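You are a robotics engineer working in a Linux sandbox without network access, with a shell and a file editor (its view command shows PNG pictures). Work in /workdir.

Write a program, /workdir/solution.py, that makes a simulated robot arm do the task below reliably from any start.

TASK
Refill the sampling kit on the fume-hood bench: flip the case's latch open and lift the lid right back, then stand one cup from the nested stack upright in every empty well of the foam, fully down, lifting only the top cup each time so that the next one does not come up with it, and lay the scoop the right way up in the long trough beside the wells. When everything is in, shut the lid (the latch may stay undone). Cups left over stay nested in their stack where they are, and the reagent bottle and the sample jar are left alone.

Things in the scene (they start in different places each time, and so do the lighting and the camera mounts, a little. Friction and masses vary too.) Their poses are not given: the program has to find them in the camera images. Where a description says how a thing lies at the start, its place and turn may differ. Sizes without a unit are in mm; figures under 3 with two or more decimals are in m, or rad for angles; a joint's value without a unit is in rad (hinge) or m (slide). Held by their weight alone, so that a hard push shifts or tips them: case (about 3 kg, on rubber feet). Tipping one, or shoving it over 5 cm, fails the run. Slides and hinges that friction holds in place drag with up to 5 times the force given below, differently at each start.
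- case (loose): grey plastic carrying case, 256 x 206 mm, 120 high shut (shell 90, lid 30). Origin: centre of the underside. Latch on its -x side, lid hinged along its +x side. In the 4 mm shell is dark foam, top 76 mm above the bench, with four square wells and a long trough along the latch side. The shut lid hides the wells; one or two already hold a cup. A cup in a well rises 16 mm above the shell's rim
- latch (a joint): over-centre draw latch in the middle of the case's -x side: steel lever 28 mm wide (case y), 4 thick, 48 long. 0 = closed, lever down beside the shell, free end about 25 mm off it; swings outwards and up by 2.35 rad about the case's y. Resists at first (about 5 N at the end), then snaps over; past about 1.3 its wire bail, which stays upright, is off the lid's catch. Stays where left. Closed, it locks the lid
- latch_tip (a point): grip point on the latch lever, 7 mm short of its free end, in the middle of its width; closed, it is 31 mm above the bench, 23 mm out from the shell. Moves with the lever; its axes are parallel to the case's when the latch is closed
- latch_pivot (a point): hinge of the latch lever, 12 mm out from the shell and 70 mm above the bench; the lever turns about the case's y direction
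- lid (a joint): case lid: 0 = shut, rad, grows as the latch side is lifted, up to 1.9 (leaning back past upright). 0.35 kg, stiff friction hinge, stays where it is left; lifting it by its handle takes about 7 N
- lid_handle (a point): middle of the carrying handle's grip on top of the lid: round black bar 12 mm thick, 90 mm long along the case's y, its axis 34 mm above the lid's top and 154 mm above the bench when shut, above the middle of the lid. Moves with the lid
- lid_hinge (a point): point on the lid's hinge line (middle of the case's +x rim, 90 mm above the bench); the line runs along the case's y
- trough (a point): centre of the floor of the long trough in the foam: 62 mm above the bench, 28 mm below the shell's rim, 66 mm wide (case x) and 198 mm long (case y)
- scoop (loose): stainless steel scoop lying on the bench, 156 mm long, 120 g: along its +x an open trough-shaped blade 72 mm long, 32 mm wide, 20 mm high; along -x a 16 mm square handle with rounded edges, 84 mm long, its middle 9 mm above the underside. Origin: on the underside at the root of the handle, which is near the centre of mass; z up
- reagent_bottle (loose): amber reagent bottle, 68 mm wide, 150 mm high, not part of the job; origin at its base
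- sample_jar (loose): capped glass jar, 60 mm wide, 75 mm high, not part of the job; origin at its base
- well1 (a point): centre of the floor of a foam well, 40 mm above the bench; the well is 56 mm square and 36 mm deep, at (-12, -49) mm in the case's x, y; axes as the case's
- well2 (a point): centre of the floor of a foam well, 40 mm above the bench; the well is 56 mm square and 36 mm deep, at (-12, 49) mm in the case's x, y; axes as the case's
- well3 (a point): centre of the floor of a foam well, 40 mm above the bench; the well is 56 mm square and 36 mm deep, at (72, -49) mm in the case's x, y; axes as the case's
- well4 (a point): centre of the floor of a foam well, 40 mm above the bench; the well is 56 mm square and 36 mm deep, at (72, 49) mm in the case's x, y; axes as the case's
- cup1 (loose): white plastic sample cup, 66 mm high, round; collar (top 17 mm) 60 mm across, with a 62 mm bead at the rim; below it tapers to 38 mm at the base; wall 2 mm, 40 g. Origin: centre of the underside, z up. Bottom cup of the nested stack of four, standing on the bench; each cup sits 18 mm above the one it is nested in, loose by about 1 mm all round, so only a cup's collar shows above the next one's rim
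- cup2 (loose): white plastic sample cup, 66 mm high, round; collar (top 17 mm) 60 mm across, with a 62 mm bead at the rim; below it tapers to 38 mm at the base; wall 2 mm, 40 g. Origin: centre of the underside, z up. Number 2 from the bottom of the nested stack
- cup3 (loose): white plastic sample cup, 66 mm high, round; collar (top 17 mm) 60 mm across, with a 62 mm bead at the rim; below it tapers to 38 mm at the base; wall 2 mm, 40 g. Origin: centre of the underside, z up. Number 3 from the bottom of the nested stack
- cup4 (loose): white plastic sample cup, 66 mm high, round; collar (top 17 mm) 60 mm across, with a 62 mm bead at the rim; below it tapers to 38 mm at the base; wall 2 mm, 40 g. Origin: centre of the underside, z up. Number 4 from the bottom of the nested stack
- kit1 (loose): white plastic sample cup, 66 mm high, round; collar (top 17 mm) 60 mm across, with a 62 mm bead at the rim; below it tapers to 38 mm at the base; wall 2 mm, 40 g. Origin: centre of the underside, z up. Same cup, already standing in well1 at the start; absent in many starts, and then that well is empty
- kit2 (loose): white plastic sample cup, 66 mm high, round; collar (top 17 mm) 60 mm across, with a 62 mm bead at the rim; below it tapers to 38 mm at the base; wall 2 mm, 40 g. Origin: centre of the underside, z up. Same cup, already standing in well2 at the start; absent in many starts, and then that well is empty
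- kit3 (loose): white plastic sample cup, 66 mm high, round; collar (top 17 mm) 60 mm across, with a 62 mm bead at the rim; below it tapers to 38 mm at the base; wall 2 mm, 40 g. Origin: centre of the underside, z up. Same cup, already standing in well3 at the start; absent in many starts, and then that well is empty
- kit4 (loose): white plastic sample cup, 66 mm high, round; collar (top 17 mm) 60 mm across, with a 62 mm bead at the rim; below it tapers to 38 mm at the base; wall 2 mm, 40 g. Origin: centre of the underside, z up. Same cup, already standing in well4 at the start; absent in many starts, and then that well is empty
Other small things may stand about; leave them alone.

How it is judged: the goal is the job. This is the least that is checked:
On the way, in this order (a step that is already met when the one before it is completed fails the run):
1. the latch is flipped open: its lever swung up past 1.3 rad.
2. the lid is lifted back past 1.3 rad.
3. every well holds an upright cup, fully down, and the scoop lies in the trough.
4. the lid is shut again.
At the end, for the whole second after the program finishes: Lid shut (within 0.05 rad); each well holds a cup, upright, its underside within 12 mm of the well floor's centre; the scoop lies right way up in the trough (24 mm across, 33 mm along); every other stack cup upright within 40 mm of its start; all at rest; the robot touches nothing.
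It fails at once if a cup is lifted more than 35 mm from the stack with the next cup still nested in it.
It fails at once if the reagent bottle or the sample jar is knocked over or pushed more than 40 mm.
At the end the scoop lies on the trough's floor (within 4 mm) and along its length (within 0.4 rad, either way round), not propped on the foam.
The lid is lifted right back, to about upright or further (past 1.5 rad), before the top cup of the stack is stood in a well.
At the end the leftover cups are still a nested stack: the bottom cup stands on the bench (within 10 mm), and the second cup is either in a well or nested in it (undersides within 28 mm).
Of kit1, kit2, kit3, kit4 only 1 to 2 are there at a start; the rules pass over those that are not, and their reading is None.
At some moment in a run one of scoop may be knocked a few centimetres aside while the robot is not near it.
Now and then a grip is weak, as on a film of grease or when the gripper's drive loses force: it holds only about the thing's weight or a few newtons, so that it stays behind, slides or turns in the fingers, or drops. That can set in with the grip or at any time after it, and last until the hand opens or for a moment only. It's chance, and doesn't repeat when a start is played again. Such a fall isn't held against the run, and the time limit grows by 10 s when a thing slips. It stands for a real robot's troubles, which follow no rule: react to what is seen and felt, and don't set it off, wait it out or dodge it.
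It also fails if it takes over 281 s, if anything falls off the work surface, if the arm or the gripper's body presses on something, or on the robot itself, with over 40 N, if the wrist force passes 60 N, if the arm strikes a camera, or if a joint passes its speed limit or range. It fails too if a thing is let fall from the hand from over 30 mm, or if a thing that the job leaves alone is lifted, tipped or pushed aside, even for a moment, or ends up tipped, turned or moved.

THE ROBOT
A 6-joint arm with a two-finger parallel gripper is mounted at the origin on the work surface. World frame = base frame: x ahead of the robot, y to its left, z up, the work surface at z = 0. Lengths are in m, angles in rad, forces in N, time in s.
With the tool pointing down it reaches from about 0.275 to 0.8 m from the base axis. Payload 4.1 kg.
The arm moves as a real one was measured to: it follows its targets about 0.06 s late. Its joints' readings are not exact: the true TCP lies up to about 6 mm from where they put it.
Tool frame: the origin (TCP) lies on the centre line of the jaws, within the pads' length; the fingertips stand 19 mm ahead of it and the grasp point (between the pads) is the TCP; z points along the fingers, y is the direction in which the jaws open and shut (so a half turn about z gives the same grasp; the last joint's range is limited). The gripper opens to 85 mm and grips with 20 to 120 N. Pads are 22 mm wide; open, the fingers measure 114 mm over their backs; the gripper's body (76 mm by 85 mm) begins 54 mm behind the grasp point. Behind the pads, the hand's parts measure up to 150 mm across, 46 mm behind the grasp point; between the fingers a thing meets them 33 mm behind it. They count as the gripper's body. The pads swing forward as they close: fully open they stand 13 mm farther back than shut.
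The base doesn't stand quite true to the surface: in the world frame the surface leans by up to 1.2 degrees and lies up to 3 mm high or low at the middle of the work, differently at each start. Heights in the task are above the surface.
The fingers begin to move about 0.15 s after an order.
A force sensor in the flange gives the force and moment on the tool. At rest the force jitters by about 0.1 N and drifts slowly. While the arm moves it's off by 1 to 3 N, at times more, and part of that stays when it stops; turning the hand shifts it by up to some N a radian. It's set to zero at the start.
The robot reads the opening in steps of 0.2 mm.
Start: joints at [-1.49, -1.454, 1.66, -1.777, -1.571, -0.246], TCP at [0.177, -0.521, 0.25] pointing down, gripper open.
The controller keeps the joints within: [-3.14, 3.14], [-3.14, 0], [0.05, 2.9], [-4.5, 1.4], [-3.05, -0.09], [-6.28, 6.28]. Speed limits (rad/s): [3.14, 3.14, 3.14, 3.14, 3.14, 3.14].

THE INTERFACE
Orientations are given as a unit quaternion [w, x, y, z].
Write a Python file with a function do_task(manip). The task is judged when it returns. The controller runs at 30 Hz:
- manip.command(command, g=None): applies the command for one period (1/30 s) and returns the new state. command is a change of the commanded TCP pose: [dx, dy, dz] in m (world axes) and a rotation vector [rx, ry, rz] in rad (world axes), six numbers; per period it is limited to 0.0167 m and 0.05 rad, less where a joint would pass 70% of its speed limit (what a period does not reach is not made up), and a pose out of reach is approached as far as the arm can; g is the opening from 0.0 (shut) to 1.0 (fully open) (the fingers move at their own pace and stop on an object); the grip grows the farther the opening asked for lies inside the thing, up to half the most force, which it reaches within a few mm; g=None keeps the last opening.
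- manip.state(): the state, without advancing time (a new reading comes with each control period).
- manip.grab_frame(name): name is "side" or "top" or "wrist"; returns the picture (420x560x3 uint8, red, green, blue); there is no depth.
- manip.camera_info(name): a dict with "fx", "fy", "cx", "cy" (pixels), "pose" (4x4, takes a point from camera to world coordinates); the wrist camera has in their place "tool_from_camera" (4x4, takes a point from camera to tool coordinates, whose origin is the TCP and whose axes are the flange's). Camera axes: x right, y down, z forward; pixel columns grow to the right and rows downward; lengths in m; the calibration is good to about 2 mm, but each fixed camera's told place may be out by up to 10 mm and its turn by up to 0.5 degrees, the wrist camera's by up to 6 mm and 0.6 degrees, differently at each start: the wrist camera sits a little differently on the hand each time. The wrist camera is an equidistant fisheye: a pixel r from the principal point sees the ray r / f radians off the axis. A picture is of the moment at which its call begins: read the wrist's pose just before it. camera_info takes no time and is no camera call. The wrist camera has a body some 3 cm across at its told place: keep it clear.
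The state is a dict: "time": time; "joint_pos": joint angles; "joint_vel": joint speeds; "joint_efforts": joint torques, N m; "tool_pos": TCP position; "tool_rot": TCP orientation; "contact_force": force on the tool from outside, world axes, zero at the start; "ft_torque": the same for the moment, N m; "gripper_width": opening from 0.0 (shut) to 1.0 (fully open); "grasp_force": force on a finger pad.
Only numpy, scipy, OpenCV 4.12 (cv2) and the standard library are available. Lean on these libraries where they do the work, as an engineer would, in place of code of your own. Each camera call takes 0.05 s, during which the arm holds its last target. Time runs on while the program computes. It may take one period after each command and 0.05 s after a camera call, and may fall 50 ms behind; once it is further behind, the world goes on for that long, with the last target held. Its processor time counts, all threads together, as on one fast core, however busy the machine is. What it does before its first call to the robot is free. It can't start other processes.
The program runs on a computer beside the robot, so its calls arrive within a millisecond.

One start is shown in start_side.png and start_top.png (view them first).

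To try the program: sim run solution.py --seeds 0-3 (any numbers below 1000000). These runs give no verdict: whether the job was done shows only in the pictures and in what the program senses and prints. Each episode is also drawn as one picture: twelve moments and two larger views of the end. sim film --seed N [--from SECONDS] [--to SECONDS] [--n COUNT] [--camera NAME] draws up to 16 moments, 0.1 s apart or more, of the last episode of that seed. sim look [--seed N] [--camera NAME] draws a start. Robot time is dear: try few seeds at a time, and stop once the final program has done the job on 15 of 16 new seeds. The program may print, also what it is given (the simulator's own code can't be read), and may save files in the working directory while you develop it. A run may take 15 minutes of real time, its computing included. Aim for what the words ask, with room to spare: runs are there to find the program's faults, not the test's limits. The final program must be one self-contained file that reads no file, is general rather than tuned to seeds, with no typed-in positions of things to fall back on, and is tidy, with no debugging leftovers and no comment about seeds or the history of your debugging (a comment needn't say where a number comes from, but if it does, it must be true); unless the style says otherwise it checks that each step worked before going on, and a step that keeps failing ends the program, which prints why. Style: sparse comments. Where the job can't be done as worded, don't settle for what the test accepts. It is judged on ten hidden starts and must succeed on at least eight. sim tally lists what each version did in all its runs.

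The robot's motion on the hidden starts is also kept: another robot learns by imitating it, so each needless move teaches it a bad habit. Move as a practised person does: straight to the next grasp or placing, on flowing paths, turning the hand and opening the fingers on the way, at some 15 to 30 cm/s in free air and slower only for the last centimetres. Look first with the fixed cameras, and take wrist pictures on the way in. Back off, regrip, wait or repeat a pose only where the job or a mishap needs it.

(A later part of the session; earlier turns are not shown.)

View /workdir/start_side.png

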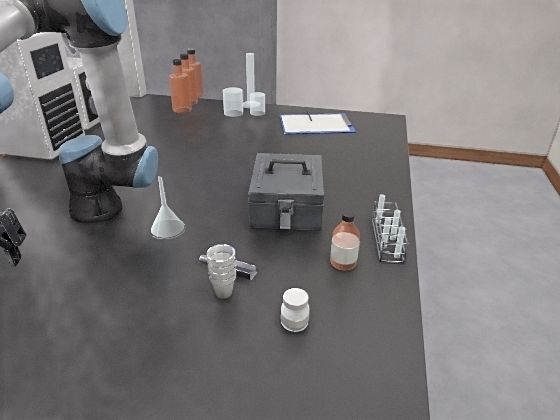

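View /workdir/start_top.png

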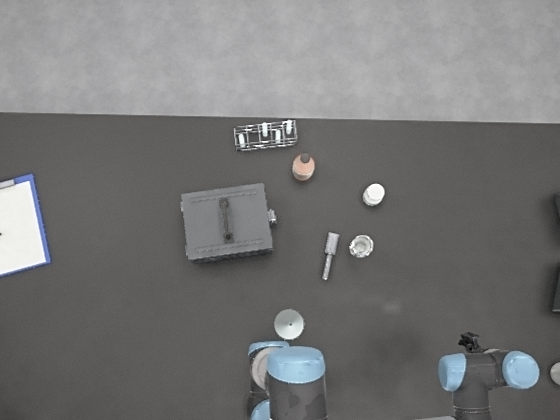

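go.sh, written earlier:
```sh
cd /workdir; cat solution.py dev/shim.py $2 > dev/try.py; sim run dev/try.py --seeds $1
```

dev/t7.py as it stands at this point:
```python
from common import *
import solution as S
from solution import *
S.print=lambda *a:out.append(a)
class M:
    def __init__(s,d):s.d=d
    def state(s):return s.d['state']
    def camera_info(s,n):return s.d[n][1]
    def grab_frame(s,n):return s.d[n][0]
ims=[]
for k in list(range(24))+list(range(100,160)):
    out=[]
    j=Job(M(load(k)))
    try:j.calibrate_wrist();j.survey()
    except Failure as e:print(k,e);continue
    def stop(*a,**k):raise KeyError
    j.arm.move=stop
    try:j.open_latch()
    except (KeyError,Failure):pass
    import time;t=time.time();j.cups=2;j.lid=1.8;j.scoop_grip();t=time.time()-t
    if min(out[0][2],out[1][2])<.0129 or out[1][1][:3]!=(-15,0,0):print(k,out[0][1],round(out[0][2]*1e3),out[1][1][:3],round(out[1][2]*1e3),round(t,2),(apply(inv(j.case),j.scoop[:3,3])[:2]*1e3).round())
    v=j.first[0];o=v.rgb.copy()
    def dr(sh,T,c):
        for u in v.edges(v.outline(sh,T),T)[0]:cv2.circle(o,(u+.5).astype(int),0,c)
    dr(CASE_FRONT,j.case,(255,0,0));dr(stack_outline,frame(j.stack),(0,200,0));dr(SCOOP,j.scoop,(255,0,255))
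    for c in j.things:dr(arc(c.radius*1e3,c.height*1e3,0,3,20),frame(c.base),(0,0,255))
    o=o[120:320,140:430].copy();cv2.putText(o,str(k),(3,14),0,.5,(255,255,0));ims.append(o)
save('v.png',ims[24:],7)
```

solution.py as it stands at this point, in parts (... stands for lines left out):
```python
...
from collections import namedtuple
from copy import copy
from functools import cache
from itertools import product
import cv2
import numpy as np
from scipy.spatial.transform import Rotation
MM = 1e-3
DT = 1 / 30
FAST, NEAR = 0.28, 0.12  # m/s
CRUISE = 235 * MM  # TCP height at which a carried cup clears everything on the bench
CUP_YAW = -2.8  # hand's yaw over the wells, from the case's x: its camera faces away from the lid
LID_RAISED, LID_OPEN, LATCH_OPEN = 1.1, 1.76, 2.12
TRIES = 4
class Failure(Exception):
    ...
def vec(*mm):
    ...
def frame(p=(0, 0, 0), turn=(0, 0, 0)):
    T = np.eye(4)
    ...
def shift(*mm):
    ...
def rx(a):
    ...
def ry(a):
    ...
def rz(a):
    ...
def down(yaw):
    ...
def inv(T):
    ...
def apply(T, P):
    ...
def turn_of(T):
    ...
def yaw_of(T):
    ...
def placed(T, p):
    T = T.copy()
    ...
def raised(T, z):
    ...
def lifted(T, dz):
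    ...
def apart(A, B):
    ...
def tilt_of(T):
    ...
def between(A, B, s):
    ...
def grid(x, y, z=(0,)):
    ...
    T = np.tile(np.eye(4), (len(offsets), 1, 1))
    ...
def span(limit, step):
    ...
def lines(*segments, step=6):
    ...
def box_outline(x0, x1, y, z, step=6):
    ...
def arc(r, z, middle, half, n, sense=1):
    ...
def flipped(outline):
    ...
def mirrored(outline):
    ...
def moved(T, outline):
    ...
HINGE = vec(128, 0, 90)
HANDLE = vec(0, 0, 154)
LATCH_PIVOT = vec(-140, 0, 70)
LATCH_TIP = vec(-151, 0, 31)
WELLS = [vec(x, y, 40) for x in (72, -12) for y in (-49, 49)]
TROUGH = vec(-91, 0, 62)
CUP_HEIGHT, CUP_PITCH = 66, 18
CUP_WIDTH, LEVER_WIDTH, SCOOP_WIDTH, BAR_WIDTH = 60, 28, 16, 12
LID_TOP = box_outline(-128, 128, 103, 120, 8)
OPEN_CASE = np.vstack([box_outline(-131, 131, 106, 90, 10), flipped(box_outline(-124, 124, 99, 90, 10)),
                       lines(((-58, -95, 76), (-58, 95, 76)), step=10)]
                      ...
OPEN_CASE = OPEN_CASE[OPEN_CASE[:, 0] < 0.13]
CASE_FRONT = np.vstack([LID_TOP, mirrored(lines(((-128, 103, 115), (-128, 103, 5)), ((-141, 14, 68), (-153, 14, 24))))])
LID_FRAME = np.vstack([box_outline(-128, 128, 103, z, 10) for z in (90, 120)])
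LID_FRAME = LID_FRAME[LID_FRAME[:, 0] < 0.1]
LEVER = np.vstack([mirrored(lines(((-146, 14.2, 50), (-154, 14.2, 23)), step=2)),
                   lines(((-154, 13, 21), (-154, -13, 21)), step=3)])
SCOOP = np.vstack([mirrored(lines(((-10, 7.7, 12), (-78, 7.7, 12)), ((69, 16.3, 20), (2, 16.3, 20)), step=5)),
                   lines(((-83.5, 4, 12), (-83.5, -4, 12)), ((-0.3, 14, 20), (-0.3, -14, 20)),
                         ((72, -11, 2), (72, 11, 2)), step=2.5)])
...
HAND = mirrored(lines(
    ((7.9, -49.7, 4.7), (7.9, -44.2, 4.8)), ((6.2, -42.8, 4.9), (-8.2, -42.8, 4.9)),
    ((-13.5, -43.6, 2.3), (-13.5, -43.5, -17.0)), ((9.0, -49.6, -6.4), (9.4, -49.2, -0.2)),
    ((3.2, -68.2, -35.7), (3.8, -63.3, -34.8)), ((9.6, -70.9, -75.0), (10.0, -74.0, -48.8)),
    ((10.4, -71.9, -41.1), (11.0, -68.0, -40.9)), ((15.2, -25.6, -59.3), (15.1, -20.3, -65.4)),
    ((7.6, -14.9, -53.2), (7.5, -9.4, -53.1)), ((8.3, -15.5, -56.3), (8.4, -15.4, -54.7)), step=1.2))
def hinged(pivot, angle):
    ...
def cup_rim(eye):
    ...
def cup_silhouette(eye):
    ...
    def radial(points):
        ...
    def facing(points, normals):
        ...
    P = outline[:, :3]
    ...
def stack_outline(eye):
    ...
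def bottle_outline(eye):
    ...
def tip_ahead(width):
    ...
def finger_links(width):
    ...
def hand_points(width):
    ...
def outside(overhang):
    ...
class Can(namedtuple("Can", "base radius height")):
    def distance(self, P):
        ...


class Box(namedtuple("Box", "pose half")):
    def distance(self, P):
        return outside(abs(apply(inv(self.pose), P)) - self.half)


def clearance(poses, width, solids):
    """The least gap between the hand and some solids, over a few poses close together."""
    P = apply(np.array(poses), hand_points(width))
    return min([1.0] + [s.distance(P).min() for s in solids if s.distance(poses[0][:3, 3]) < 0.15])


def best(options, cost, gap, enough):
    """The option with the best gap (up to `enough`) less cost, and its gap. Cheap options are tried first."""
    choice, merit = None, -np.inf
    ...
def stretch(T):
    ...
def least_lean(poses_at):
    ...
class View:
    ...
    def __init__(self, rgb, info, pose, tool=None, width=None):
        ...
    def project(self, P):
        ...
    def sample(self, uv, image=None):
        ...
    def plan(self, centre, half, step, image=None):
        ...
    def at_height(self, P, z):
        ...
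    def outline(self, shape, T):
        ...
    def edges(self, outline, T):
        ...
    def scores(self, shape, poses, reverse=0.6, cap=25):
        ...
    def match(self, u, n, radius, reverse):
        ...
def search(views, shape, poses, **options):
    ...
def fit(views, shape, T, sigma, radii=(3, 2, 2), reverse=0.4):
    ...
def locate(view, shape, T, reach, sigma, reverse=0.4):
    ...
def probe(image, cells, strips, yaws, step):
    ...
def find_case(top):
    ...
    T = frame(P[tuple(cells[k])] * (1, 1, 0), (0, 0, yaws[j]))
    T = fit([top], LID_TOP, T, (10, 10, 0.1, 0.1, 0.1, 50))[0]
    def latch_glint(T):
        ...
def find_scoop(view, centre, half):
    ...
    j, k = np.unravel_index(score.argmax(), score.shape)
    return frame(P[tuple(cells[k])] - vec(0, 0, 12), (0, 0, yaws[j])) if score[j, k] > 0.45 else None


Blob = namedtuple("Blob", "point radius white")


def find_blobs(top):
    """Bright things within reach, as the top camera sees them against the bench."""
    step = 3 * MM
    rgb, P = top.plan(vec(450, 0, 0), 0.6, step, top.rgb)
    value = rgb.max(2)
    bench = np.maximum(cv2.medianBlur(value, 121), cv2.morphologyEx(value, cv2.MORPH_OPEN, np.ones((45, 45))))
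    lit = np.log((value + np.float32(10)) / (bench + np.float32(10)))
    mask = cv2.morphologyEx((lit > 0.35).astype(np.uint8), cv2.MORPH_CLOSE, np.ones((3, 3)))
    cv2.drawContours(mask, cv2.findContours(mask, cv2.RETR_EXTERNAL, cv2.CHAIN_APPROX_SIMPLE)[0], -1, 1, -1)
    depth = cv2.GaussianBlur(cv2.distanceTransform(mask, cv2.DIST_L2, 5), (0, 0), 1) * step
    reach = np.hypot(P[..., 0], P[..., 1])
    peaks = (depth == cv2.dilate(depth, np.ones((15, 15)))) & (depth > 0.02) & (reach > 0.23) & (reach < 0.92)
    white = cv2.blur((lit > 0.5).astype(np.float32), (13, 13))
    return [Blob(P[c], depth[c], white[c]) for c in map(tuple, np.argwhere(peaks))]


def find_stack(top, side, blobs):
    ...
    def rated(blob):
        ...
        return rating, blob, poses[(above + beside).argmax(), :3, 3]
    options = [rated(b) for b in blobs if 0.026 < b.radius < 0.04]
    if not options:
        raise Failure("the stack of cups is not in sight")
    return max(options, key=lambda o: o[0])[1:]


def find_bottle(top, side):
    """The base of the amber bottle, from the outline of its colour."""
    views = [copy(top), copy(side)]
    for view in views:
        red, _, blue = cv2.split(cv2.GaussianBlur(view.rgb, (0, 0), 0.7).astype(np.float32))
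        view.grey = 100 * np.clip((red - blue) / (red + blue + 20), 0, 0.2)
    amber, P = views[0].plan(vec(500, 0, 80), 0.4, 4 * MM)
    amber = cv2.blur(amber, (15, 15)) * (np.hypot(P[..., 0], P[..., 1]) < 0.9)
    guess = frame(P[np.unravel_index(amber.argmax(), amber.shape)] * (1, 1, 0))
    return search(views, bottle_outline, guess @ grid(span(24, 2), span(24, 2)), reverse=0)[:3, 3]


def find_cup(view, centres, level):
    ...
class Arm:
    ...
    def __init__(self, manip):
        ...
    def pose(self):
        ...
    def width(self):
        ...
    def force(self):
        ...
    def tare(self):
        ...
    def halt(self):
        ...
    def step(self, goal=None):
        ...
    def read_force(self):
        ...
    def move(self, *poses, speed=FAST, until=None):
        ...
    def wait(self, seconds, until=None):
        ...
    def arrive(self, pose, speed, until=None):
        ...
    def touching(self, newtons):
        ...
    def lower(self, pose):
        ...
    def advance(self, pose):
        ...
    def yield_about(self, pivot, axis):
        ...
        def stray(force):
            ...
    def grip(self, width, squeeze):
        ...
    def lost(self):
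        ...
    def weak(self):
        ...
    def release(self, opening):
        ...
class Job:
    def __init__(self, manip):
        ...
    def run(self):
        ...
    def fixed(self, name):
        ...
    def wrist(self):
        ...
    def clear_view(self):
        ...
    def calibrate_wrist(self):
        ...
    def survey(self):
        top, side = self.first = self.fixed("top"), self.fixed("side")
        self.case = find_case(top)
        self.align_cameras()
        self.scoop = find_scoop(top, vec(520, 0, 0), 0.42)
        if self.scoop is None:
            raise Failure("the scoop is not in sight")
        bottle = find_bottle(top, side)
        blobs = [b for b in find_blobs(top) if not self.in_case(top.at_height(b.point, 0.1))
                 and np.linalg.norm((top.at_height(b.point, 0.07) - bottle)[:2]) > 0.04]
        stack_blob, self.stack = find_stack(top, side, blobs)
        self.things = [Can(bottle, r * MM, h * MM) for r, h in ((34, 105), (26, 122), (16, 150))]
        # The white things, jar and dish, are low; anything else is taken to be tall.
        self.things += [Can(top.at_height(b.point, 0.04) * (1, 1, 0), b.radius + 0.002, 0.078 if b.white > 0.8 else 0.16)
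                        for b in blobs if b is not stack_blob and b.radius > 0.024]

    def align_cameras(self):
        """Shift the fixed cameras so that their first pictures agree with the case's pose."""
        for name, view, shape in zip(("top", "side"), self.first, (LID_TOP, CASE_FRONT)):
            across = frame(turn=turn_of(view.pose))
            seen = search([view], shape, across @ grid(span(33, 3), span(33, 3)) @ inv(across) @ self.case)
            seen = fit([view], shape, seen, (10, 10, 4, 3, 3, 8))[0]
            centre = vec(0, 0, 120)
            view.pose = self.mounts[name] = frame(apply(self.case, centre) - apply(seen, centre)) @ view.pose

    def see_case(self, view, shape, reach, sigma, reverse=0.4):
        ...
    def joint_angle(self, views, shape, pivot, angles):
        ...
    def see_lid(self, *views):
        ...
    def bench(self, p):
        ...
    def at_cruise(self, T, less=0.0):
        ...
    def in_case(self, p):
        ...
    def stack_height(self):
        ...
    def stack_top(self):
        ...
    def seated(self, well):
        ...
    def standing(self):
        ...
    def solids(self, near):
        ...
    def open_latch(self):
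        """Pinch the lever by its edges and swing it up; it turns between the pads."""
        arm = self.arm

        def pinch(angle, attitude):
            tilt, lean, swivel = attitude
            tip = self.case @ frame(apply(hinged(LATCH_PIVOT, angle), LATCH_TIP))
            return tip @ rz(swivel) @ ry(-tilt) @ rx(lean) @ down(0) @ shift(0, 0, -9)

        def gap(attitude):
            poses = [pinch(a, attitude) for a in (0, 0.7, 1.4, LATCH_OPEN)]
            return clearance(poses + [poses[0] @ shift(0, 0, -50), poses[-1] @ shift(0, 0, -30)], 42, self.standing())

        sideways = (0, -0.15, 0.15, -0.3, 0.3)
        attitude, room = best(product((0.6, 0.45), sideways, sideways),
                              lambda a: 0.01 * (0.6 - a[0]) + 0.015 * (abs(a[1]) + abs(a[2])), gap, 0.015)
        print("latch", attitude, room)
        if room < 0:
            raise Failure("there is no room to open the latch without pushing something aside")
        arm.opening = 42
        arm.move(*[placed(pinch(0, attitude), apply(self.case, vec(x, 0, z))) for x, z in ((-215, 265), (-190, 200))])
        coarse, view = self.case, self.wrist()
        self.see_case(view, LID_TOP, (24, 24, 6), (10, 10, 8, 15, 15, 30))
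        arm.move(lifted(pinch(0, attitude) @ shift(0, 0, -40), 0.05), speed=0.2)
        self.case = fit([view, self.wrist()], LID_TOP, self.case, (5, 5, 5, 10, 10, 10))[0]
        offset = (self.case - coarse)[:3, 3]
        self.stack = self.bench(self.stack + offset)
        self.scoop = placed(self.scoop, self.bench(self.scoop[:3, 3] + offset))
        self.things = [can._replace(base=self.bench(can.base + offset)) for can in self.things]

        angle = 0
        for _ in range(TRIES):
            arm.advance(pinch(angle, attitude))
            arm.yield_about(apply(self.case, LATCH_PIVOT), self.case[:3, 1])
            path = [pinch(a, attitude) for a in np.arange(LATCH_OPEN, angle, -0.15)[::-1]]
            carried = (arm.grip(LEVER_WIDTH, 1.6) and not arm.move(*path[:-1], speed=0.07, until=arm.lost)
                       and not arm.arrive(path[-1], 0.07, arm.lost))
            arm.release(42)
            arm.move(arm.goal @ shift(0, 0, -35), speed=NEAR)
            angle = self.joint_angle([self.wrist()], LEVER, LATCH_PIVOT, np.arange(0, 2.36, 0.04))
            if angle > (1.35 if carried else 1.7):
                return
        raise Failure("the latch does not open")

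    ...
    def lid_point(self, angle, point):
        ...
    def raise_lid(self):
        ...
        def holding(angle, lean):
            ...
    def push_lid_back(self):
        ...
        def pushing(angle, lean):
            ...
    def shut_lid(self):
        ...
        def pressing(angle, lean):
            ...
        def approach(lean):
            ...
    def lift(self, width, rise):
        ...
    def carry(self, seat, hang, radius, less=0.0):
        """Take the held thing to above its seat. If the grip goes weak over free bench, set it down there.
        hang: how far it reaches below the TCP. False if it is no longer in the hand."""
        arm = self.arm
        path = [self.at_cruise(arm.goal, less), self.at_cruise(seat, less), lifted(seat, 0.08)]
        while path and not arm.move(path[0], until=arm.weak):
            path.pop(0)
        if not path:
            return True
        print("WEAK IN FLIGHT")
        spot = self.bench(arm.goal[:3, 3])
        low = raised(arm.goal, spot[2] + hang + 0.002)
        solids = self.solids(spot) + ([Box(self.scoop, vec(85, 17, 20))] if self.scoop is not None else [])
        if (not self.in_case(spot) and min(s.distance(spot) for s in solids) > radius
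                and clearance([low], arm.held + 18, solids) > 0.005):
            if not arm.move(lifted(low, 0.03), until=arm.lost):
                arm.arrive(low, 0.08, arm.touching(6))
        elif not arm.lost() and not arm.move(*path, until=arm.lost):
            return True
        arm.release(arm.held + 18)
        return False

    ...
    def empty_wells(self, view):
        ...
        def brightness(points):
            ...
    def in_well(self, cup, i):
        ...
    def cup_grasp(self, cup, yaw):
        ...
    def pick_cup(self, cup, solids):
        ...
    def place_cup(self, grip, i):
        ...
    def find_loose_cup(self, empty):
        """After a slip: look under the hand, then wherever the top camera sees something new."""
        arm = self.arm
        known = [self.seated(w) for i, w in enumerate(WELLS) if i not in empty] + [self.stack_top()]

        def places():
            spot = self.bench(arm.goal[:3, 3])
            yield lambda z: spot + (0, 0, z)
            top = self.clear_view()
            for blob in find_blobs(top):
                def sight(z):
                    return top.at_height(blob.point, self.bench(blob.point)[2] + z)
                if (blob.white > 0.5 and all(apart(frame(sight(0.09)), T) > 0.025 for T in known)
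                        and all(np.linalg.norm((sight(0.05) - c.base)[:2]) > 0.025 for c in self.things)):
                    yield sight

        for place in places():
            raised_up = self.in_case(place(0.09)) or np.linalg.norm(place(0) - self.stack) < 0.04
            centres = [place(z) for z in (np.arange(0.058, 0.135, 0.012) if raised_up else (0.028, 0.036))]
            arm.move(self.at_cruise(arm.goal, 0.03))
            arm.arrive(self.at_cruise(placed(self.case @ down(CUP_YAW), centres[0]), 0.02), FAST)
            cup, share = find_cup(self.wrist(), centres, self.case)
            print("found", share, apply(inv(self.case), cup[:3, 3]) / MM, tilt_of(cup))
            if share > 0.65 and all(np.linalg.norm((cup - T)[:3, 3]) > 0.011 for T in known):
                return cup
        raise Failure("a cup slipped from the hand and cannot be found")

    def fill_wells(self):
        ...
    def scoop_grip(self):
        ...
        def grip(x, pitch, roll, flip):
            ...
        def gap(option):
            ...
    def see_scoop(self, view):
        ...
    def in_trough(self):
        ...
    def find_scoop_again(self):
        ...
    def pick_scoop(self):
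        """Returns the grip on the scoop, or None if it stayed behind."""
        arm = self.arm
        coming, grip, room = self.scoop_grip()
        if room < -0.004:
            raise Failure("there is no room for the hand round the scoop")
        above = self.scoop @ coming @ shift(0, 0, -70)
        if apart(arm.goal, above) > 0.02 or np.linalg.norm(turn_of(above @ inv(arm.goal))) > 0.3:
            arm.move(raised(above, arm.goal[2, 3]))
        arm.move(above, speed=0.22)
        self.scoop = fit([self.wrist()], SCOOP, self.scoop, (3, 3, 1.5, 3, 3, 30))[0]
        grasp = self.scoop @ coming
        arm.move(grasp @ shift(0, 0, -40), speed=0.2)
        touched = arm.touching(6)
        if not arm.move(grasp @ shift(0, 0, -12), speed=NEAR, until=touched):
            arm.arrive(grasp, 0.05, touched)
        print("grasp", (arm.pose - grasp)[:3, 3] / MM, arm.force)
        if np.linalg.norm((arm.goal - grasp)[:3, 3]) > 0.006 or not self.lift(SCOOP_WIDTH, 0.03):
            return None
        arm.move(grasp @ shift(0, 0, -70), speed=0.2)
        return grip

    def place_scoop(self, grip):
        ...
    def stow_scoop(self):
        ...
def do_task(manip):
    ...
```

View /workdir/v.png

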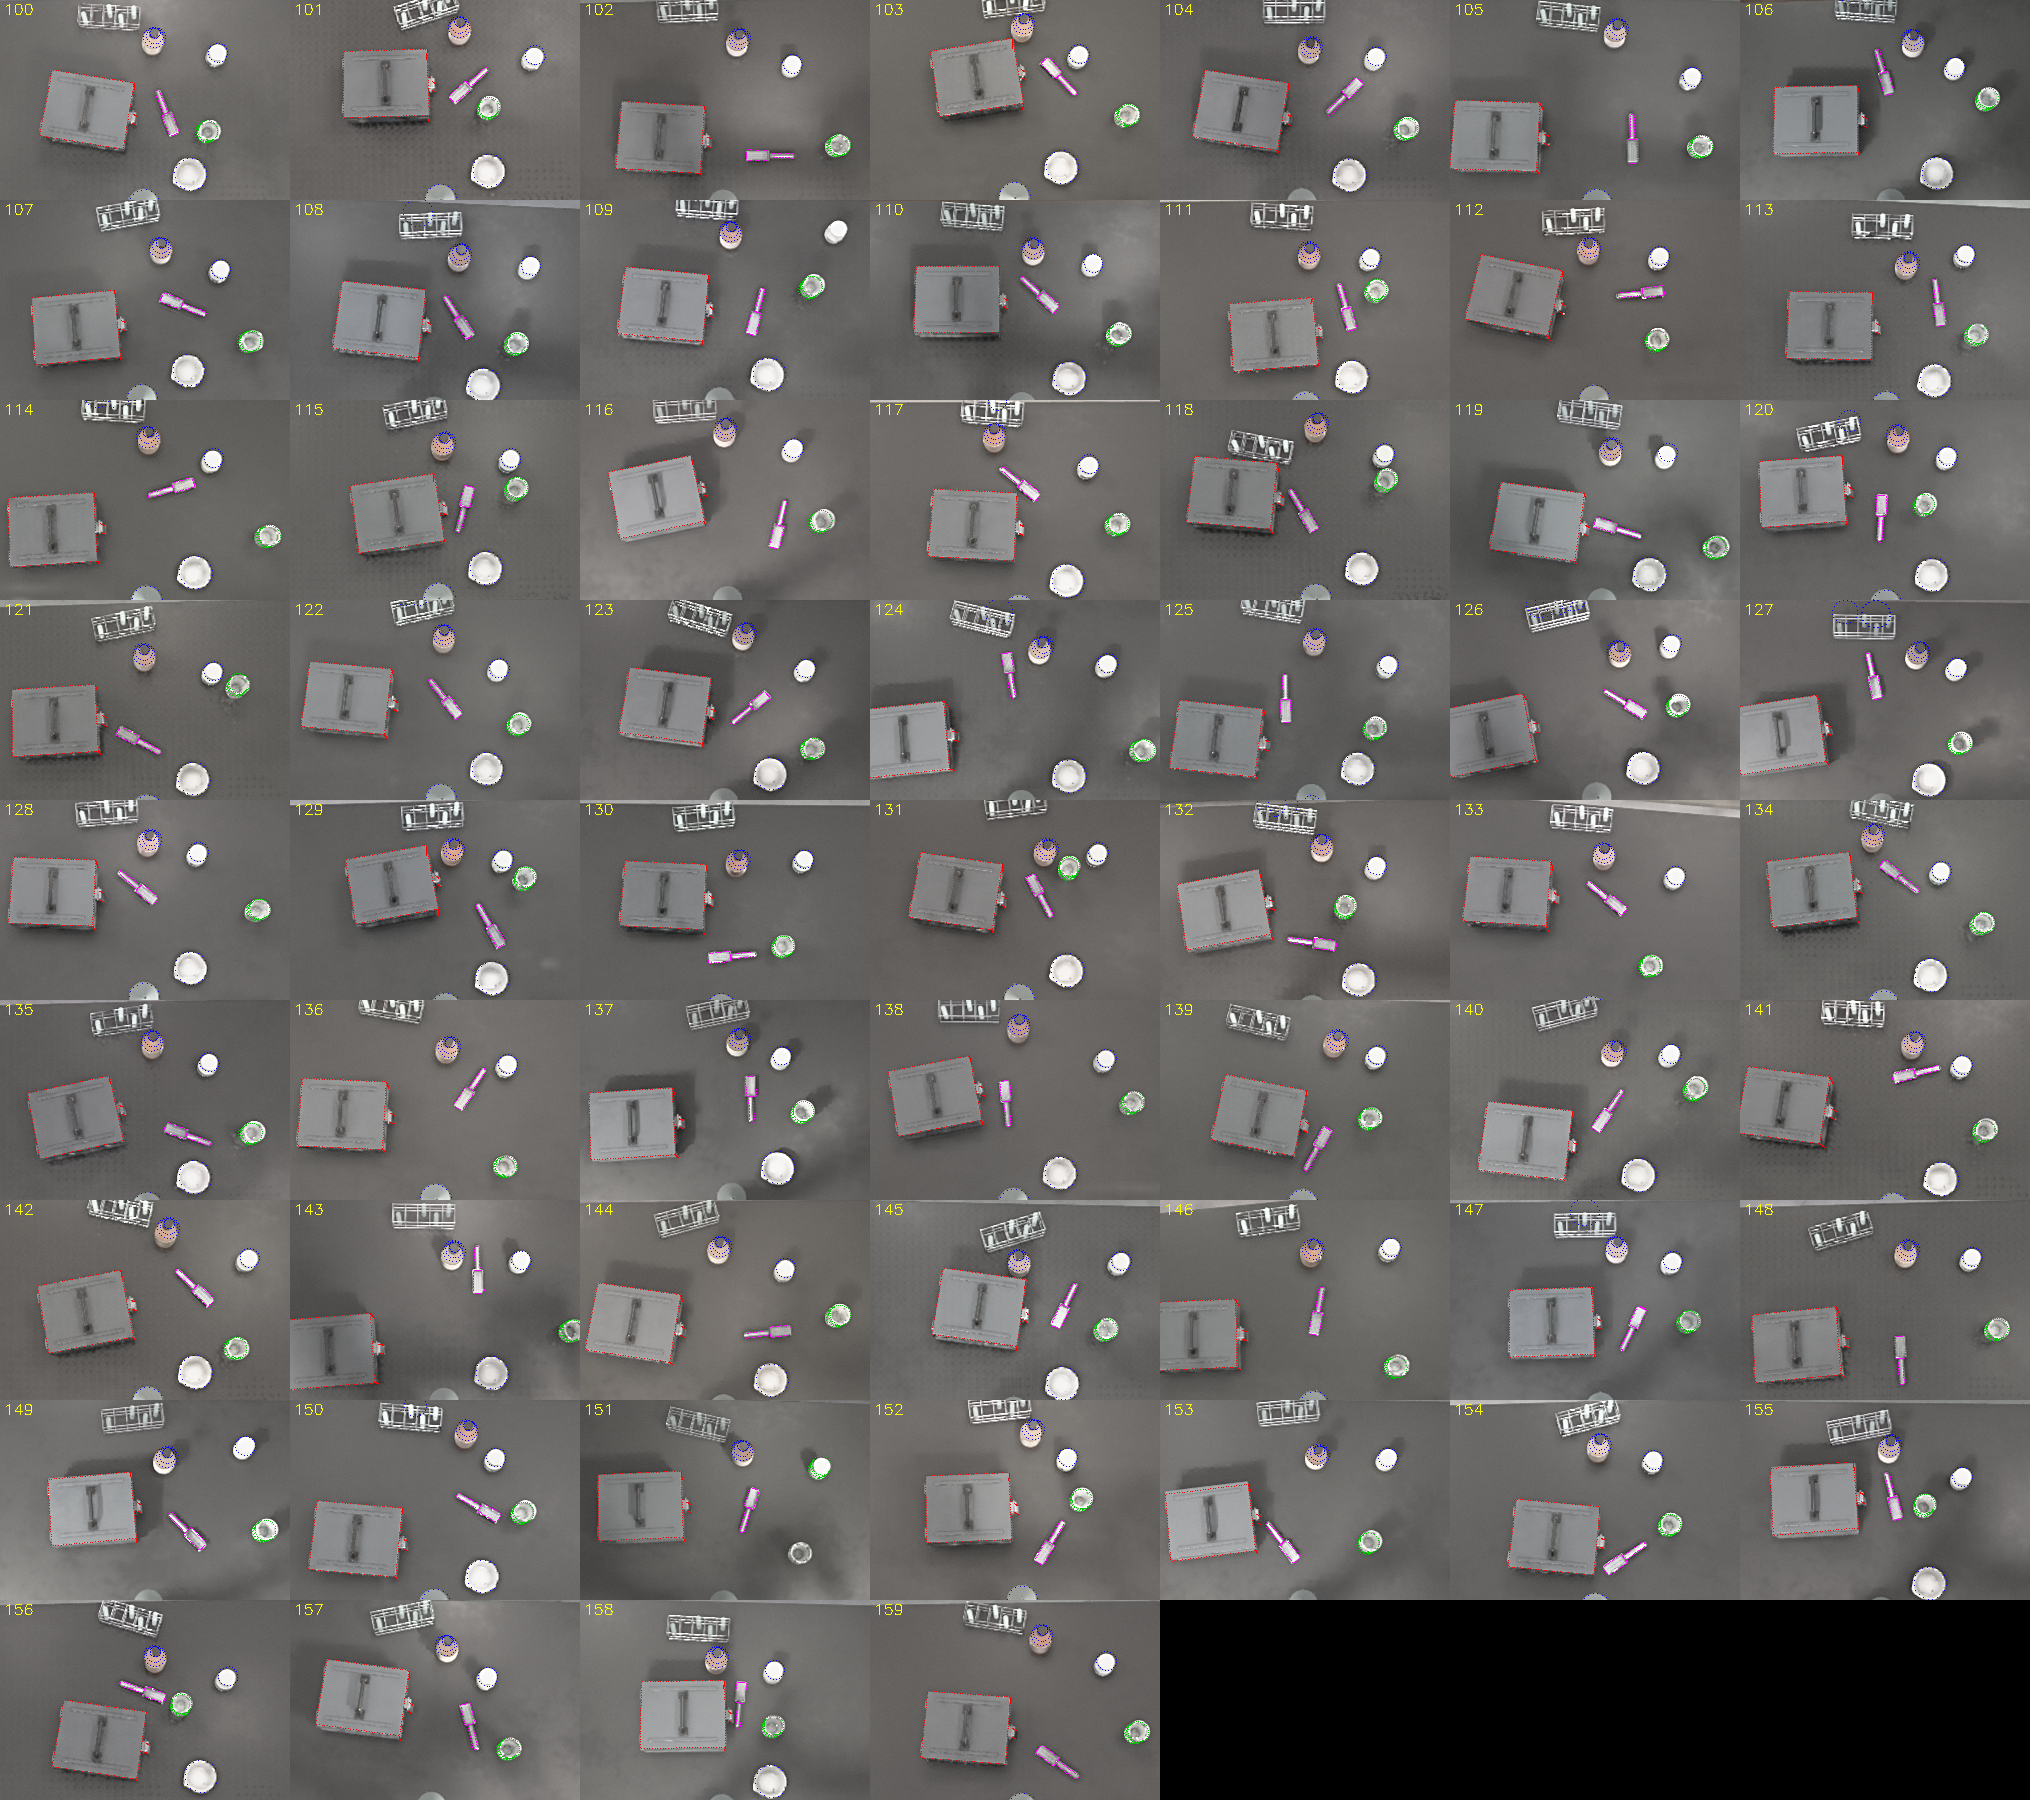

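```bash
cd /workdir; cat > dev/ed.py <<'E'
s=open('/workdir/solution.py').read()
def rep(a,b):
    global s
    assert a in s,a
    s=s.replace(a,b)
def cut(a,b,new):
    global s
    i=s.index(a);j=s.index(b,i);s=s[:i]+new+s[j:]
def done():open('/workdir/solution.py','w').write(s)
E
cd dev; python3 - <<'E'
from ed import *
cut('def find_blobs','def find_bottle','''def lit_plan(top):
    """A plan of the bench within reach: how much brighter than the bench each point is, as a log ratio."""
    rgb, P = top.plan(vec(450, 0, 0), 0.6, PLAN_STEP, top.rgb)
    value = rgb.max(2)
    bench = np.maximum(cv2.medianBlur(value, 121), cv2.morphologyEx(value, cv2.MORPH_OPEN, np.ones((45, 45))))
    return np.log((value + np.float32(10)) / (bench + np.float32(10))), P


def peaks(score, P, least):
    reach = np.hypot(P[..., 0], P[..., 1])
    found = (score == cv2.dilate(score, np.ones((15, 15)))) & (score > least) & (reach > 0.23) & (reach < 0.92)
    return sorted(map(tuple, np.argwhere(found)), key=lambda cell: -score[cell])


def find_blobs(lit, P):
    mask = cv2.morphologyEx((lit > 0.33).astype(np.uint8), cv2.MORPH_CLOSE, np.ones((3, 3)))
    cv2.drawContours(mask, cv2.findContours(mask, cv2.RETR_EXTERNAL, cv2.CHAIN_APPROX_SIMPLE)[0], -1, 1, -1)
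    depth = cv2.GaussianBlur(cv2.distanceTransform(mask, cv2.DIST_L2, 5), (0, 0), 1) * PLAN_STEP
    white = cv2.blur((lit > 0.5).astype(np.float32), (13, 13))
    return [Blob(P[cell], depth[cell], white[cell]) for cell in peaks(depth, P, 0.024)]


def find_cup_sized(lit, P):
    """Bright spots as wide as a cup, the clearest first."""
    r = np.hypot(*np.meshgrid(span(48, 3), span(48, 3)))
    ring, around = (r > 12) & (r < 30), (r > 39) & (r < 48)
    score = cv2.filter2D(np.clip(lit, 0, 0.6), -1, ring / ring.sum() - around / around.sum())
    return [P[cell] for cell in peaks(score, P, 0.2)[:10]]


def find_stack(top, side, spots):
    """The base of the stack: the spot that is hollow from above and has four rims from the side."""
    def rated(spot):
        poses = frame(top.at_height(spot, 0.085) * (1, 1, 0)) @ grid(span(21, 3), span(21, 3))
        above, beside = top.scores(stack_outline, poses, 0, 50), side.scores(stack_outline, poses, 0.9, 40)
        near = np.linalg.norm(poses[:, :3, 3] - poses[above.argmax(), :3, 3], axis=1) < 0.013
        rim, floor = (top.sample(top.project(apply(poses[above.argmax()], arc(r, z, 0, 3, 16)[:, :3]))).mean()
                      for r, z in ((26, 115), (9, 90)))
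        rating = 2 * beside[near].max() - beside.mean() + above.max() + np.clip(rim - floor, -20, 25)
        return rating, poses[(above + beside).argmax(), :3, 3]
    options = [rated(spot) for spot in spots]
    print("stack", sorted(round(float(o[0])) for o in options)[::-1][:2], np.argmax([o[0] for o in options]))
    if not options:
        raise Failure("the stack of cups is not in sight")
    return max(options, key=lambda o: o[0])[1]


''')
rep("TRIES = 4\n","TRIES = 4\nPLAN_STEP = 3 * MM\n")
cut('        blobs = [b for b in find_blobs(top) if not','    def align_cameras','''        plan = lit_plan(top)
        self.spots = find_cup_sized(*plan)
        self.stack = find_stack(top, side, self.spots)
        self.things = [Can(bottle, r * MM, h * MM) for r, h in ((34, 105), (26, 122), (16, 150))]
        for blob in find_blobs(*plan):
            p = top.at_height(blob.point, 0.08)
            if not self.in_case(p) and all(np.linalg.norm((p - base)[:2]) > 0.04 for base in (bottle, self.stack)):
                # The white things, jar and dish, are low; anything else is taken to be tall.
                height = 0.078 if blob.white > 0.8 else 0.16
                self.things.append(Can(top.at_height(blob.point, 0.04) * (1, 1, 0), blob.radius + 0.002, height))

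''')
cut('            for blob in find_blobs(top):','        for place in places','''            old = self.spots + [top.at_height(apply(T, vec(0, 0, -20)), 0) for T in known]
            for spot in find_cup_sized(*lit_plan(top)):
                if all(np.linalg.norm(spot - p) > 0.02 for p in old):
                    yield lambda z: top.at_height(spot, self.bench(spot)[2] + z)

''')
rep("            spot = self.bench(arm.goal[:3, 3])\n            yield lambda z: spot + (0, 0, z)","            below = self.bench(arm.goal[:3, 3])\n            yield lambda z: below + (0, 0, z)")
rep('''def clearance(poses, width, solids):
    """The least gap between the hand and some solids, over a few poses close together."""
    P = apply(np.array(poses), hand_points(width))
    return min([1.0] + [s.distance(P).min() for s in solids if s.distance(poses[0][:3, 3]) < 0.15])''','''def clearance(poses, width, solids, load=np.empty((0, 3))):
    """The least gap between the hand, with its load, and some solids, over a few poses close together."""
    P = apply(np.array(poses), np.vstack([hand_points(width), load]))
    return min([1.0] + [s.distance(P).min() for s in solids if s.distance(poses[0][:3, 3]) < 0.18])''')
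rep('''        arm.move(grasp @ shift(0, 0, -70), speed=0.2)
        return grip
''','''        self.free_scoop(grip)
        return grip

    def free_scoop(self, grip):
        """Sidestep if the scoop's way straight up is barred, as it is under the latch."""
        start, solids = self.arm.goal, self.solids(self.scoop[:3, 3])
        load = apply(inv(grip), np.vstack([SCOOP[:, :3], box_outline(0, 72, 16, 0)[:, :3]]))

        def aside(step):
            return placed(start, start[:3, 3] + step)

        def gap(step):
            return clearance([lifted(aside(step), z) for z in (0, 0.03, 0.06, 0.09)], SCOOP_WIDTH, solids, load)
        steps = [rz(a)[:3, 0] * d for a in np.arange(8) * np.pi / 4 for d in (0.02, 0.04, 0.06)]
        step, room = best([np.zeros(3)] + steps, lambda step: 0.05 * np.linalg.norm(step), gap, 0.006)
        print("free", step, room)
        if step.any():
            self.arm.move(aside(step), lifted(aside(step), 0.02), speed=NEAR)
''')
rep("sideways = (0, -0.15, 0.15, -0.3, 0.3)","sideways = span(0.45, 0.15)")
done()
E
sed -i 's/out\[0\]/out[1]/g; s/out\[1\]\[2\])<.0129 or out\[1\]/out[2][2])<.0129 or out[2]/; s/,out\[1\]\[1\]\[:3\],round(out\[1\]\[2\]/,out[2][1][:3],round(out[2][2]/' t7.py; sed -i 's/^    v=j.first\[0\]/    R.append((k,*out[0][1],int(out[0][2])));v=j.first[0]/; s/^ims=\[\]/ims=[];R=[]/' t7.py; echo 'print(sorted(R,key=lambda r:r[1]-r[2])[:12],max(r[3] for r in R))' >> t7.py; python3 t7.py | tail -30 | grep -v '(0.6, 0.0, 0.0) 15.*13 '; cd ..; dev/go.sh 2; dev/go.sh 158
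```

```text
3 (0.6, np.float64(-1.1102230246251565e-16), np.float64(-1.1102230246251565e-16)) 15 (-45, 0, 0) 13 0.01 [-223.  -56.]
14 (0.6, np.float64(-0.45), np.float64(-1.1102230246251565e-16)) -9 (-60, 0, 0) 13 0.01 [-342.   36.]
15 (0.6, np.float64(-1.1102230246251565e-16), np.float64(-1.1102230246251565e-16)) 15 (-15, 0.25, 0) 13 0.01 [-350. -153.]
19 (0.6, np.float64(-1.1102230246251565e-16), np.float64(-1.1102230246251565e-16)) 15 (-30, 0, -0.15) 12 0.04 [-205.  -42.]
100 (0.6, np.float64(-1.1102230246251565e-16), np.float64(-1.1102230246251565e-16)) 15 (-30, -0.25, 0) 13 0.01 [-244.  -40.]
103 (0.6, np.float64(-1.1102230246251565e-16), np.float64(-1.1102230246251565e-16)) 15 (-30, -0.25, 0) 13 0.01 [-261.   14.]
108 (0.6, np.float64(-1.1102230246251565e-16), np.float64(-1.1102230246251565e-16)) 15 (-45, 0, 0) 13 0.01 [-238.  -49.]
110 (0.6, np.float64(-1.1102230246251565e-16), np.float64(-1.1102230246251565e-16)) 15 (-15, 0.25, 0) 13 0.01 [-260.  -35.]
111 (0.6, np.float64(-1.1102230246251565e-16), np.float64(-1.1102230246251565e-16)) 15 (-72, 0, 0) 13 0.03 [-243.  -77.]
115 (0.6, np.float64(-1.1102230246251565e-16), np.float64(-1.1102230246251565e-16)) 15 (-72, 0, 0.3) 13 0.12 [-214.   -5.]
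117 (0.6, np.float64(-1.1102230246251565e-16), np.float64(-1.1102230246251565e-16)) 15 (-15, -0.25, 0) 13 0.01 [-139. -156.]
118 (0.6, np.float64(-1.1102230246251565e-16), np.float64(-1.1102230246251565e-16)) 15 (-15, 0.5, 0) 10 0.03 [-220.   23.]
127 (0.6, np.float64(-1.1102230246251565e-16), np.float64(-1.1102230246251565e-16)) 15 (-15, 0.25, 0) 13 0.01 [-312. -159.]
138 (0.6, np.float64(-1.1102230246251565e-16), np.float64(-1.1102230246251565e-16)) 15 (-30, 0, 0) 13 0.0 [-218.   42.]
139 (0.6, np.float64(-1.1102230246251565e-16), np.float64(-1.1102230246251565e-16)) 15 (-15, 0, 0.15) 13 0.02 [-198.   56.]
141 (0.6, np.float64(-1.1102230246251565e-16), np.float64(-1.1102230246251565e-16)) 15 (-72, 0, 0) 9 0.09 [-386. -172.]
143 (0.6, np.float64(-1.1102230246251565e-16), np.float64(-1.1102230246251565e-16)) 15 (-15, 0.5, 0) 13 0.01 [-472. -231.]
147 (0.6, np.float64(-1.1102230246251565e-16), np.float64(-1.1102230246251565e-16)) 15 (-15, 0.5, 0) 13 0.01 [-259.    9.]
153 (0.6, np.float64(-1.1102230246251565e-16), np.float64(-1.1102230246251565e-16)) 15 (-15, 0.25, 0) 13 0.0 [-212.   80.]
154 (0.6, np.float64(-1.1102230246251565e-16), np.float64(-1.1102230246251565e-16)) 15 (-45, 0, 0) 13 0.01 [-220.   37.]
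155 (0.6, np.float64(-1.1102230246251565e-16), np.float64(-1.1102230246251565e-16)) 15 (-15, 0, -0.3) 13 0.06 [-244.    0.]
156 (0.6, np.float64(-1.1102230246251565e-16), np.float64(-1.1102230246251565e-16)) 15 (-30, -0.25, 0) 13 0.01 [-112. -189.]
158 (0.45, np.float64(0.29999999999999977), np.float64(-1.1102230246251565e-16)) 15 (-15, 0.25, 0.15) 2 0.13 [-181.  -51.]
[(153, 99, 79, 1), (112, 117, 94, 1), (123, 101, 72, 1), (119, 107, 75, 5), (127, 111, 79, 2), (114, 102, 66, 1), (106, 103, 66, 2), (116, 103, 66, 2), (140, 110, 71, 2), (149, 106, 67, 2), (12, 111, 70, 2), (126, 120, 79, 2)] 5
seed 2: ran (44.94 s, 0.46 s of it while the program computed)
  peaks (forces smoothed over 0.04 s; joint_speed as a share of its limit): {'wrist_N': 16.03, 'joint_speed': 0.58}
  printed:
    [0.5] stack [114, 61] 1
    [0.5] latch (0.6, np.float64(-1.1102230246251565e-16), np.float64(-1.1102230246251565e-16)) 0.015
    [2.8] case 1.0
    [7.0] angle 1.72 [np.float64(1.72)]
    [8.3] case 0.916
    [11.7] angle 1.08 [np.float64(1.08)]
    [15.3] angle 1.76 [np.float64(1.76)]
    [16.0] case 0.731
    [16.0] wells [1.755 0.688 0.751 1.819]
    [16.0] cup yaw -2.8 0.025
    [18.0] rim 0.829 [ 3.684 -2.644  4.818] 0.014
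    [21.6] held 0.883 [-0.919 -0.175 -2.128] 0.008
    [22.7] seat [-0.059 -0.007  0.423] [-2.891 -0.281  7.695]
    [23.0] placed 0.924 [-0.703 -0.118  1.875] 0.008
    [23.5] cup yaw -2.8 0.025
    [25.6] rim 0.842 [-0.077  0.469 -1.135] 0.015
    [29.1] held 0.817 [-0.357 -0.216 -1.005] 0.011
    [30.2] seat [-0.082  0.001  0.076] [-0.213  0.429 -1.019]
    [30.4] placed 0.922 [-0.781  0.166  1.499] 0.01
    [30.9] scoop (-30, 0, 0, 3.141592653589793) 0.013
    [32.2] scoop seen [0.86, 0.65] [-234.473  -47.199    0.208] [ 4.951 -2.337  0.181]
    [32.2] scoop (-30, 0, 0, 3.141592653589793) 0.013
    [33.7] grasp [-0.07   0.015  0.12 ] [ 0.293 -0.363 -1.24 ]
    [34.4] free [0. 0. 0.] 0.006
    [36.7] seat [-0.145  0.03  -0.007] [-0.162 -0.998 -0.761]
    [37.5] laid 0.968 [0.42  0.083 1.774] [ 0.004 -0.018  0.   ]
    [43.5] angle 0.01 [np.float64(0.0), np.float64(0.03)]
    log 7
seed 2 drawn, picture: /workdir/pics/film_93_2.png
1 run
seed 158: ran (53.29 s, 0.36 s of it while the program computed)
  peaks (forces smoothed over 0.04 s; joint_speed as a share of its limit): {'wrist_N': 19.26, 'joint_speed': 0.54}
  printed:
    [0.3] stack [114, 56] 2
    [0.3] latch (0.45, np.float64(0.29999999999999977), np.float64(-1.1102230246251565e-16)) 0.015
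    [2.9] case 0.935
    [7.0] angle 1.12 [np.float64(1.12)]
    [9.8] angle 2.12 [np.float64(2.12)]
    [11.1] case 0.908
    [14.6] angle 1.09 [np.float64(1.09)]
    [18.2] angle 1.78 [np.float64(1.78)]
    [18.9] case 0.825
    [18.9] wells [1.674 0.721 0.623 0.663]
    [18.9] cup yaw -2.8 0.025
    [20.6] rim 0.868 [2.94  0.698 4.01 ] 0.01
    [24.0] held 0.776 [-0.208 -0.325 -0.08 ] 0.019
    [25.0] seat [-0.094 -0.009  0.819] [-1.053 -0.404  6.139]
    [25.2] placed 0.803 [-0.523  0.128  3.141] 0.009
    [25.8] cup yaw -2.8 0.025
    [27.6] rim 0.836 [-0.126  0.207 -1.063] 0.01
    [30.8] held 0.724 [-0.173 -0.402  0.213] 0.018
    [31.8] seat [-0.091  0.006  0.038] [-0.014 -0.721  0.062]
    [32.1] placed 0.818 [-0.329 -0.164  2.835] 0.014
    [32.6] cup yaw -2.8 0.025
    [34.2] rim 0.888 [-0.371  0.373 -0.411] 0.01
    [37.5] held 0.683 [ 0.336 -0.188  0.489] 0.014
    [38.5] seat [-0.081 -0.007  0.076] [-0.977 -0.166 -1.319]
    [38.8] placed 0.859 [0.293 0.278 3.36 ] 0.015
    [39.3] scoop (-15, 0.5, 0.15, 0) 0.011
    [40.4] scoop seen [0.87, 0.91] [-188.351  -56.064    1.951] [6.704 3.345 1.878]
    [40.5] scoop (-15, 0.25, 0.15, 0) 0.008
    [41.9] grasp [-0.031  0.005  0.088] [-0.867  0.669 -1.906]
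    [42.7] free [-0.   -0.02  0.  ] 0.006
    [45.1] seat [-0.21  -0.049  0.881] [-3.875 -2.948  9.421]
    [46.0] laid 0.766 [-0.447 -0.106  2.889] [ 0.003  0.013 -0.001]
    [51.9] angle 0.03 [np.float64(0.04), np.float64(0.02)]
    WEAK at 5.28 after 0.63 [(25.2, 26.9), (20.9, 26.8), (17.8, 26.8), (15.7, 26.8), (14.7, 26.8), (14.7, 26.8), (16.1, 26.8), (18.8, 26.8), (22.4, 26.8), (25.6, 26.8), (26.5, 26.8), (27.2, 26.8), (28.7, 26.8), (28.7, 26.8), (27.8, 26.8), (27.3, 26.8), (27.4, 26.8), (27.1, 26.8), (27.0, 26.8)]
    log 8
seed 158 drawn, picture: /workdir/pics/film_94_158.png
1 run
```

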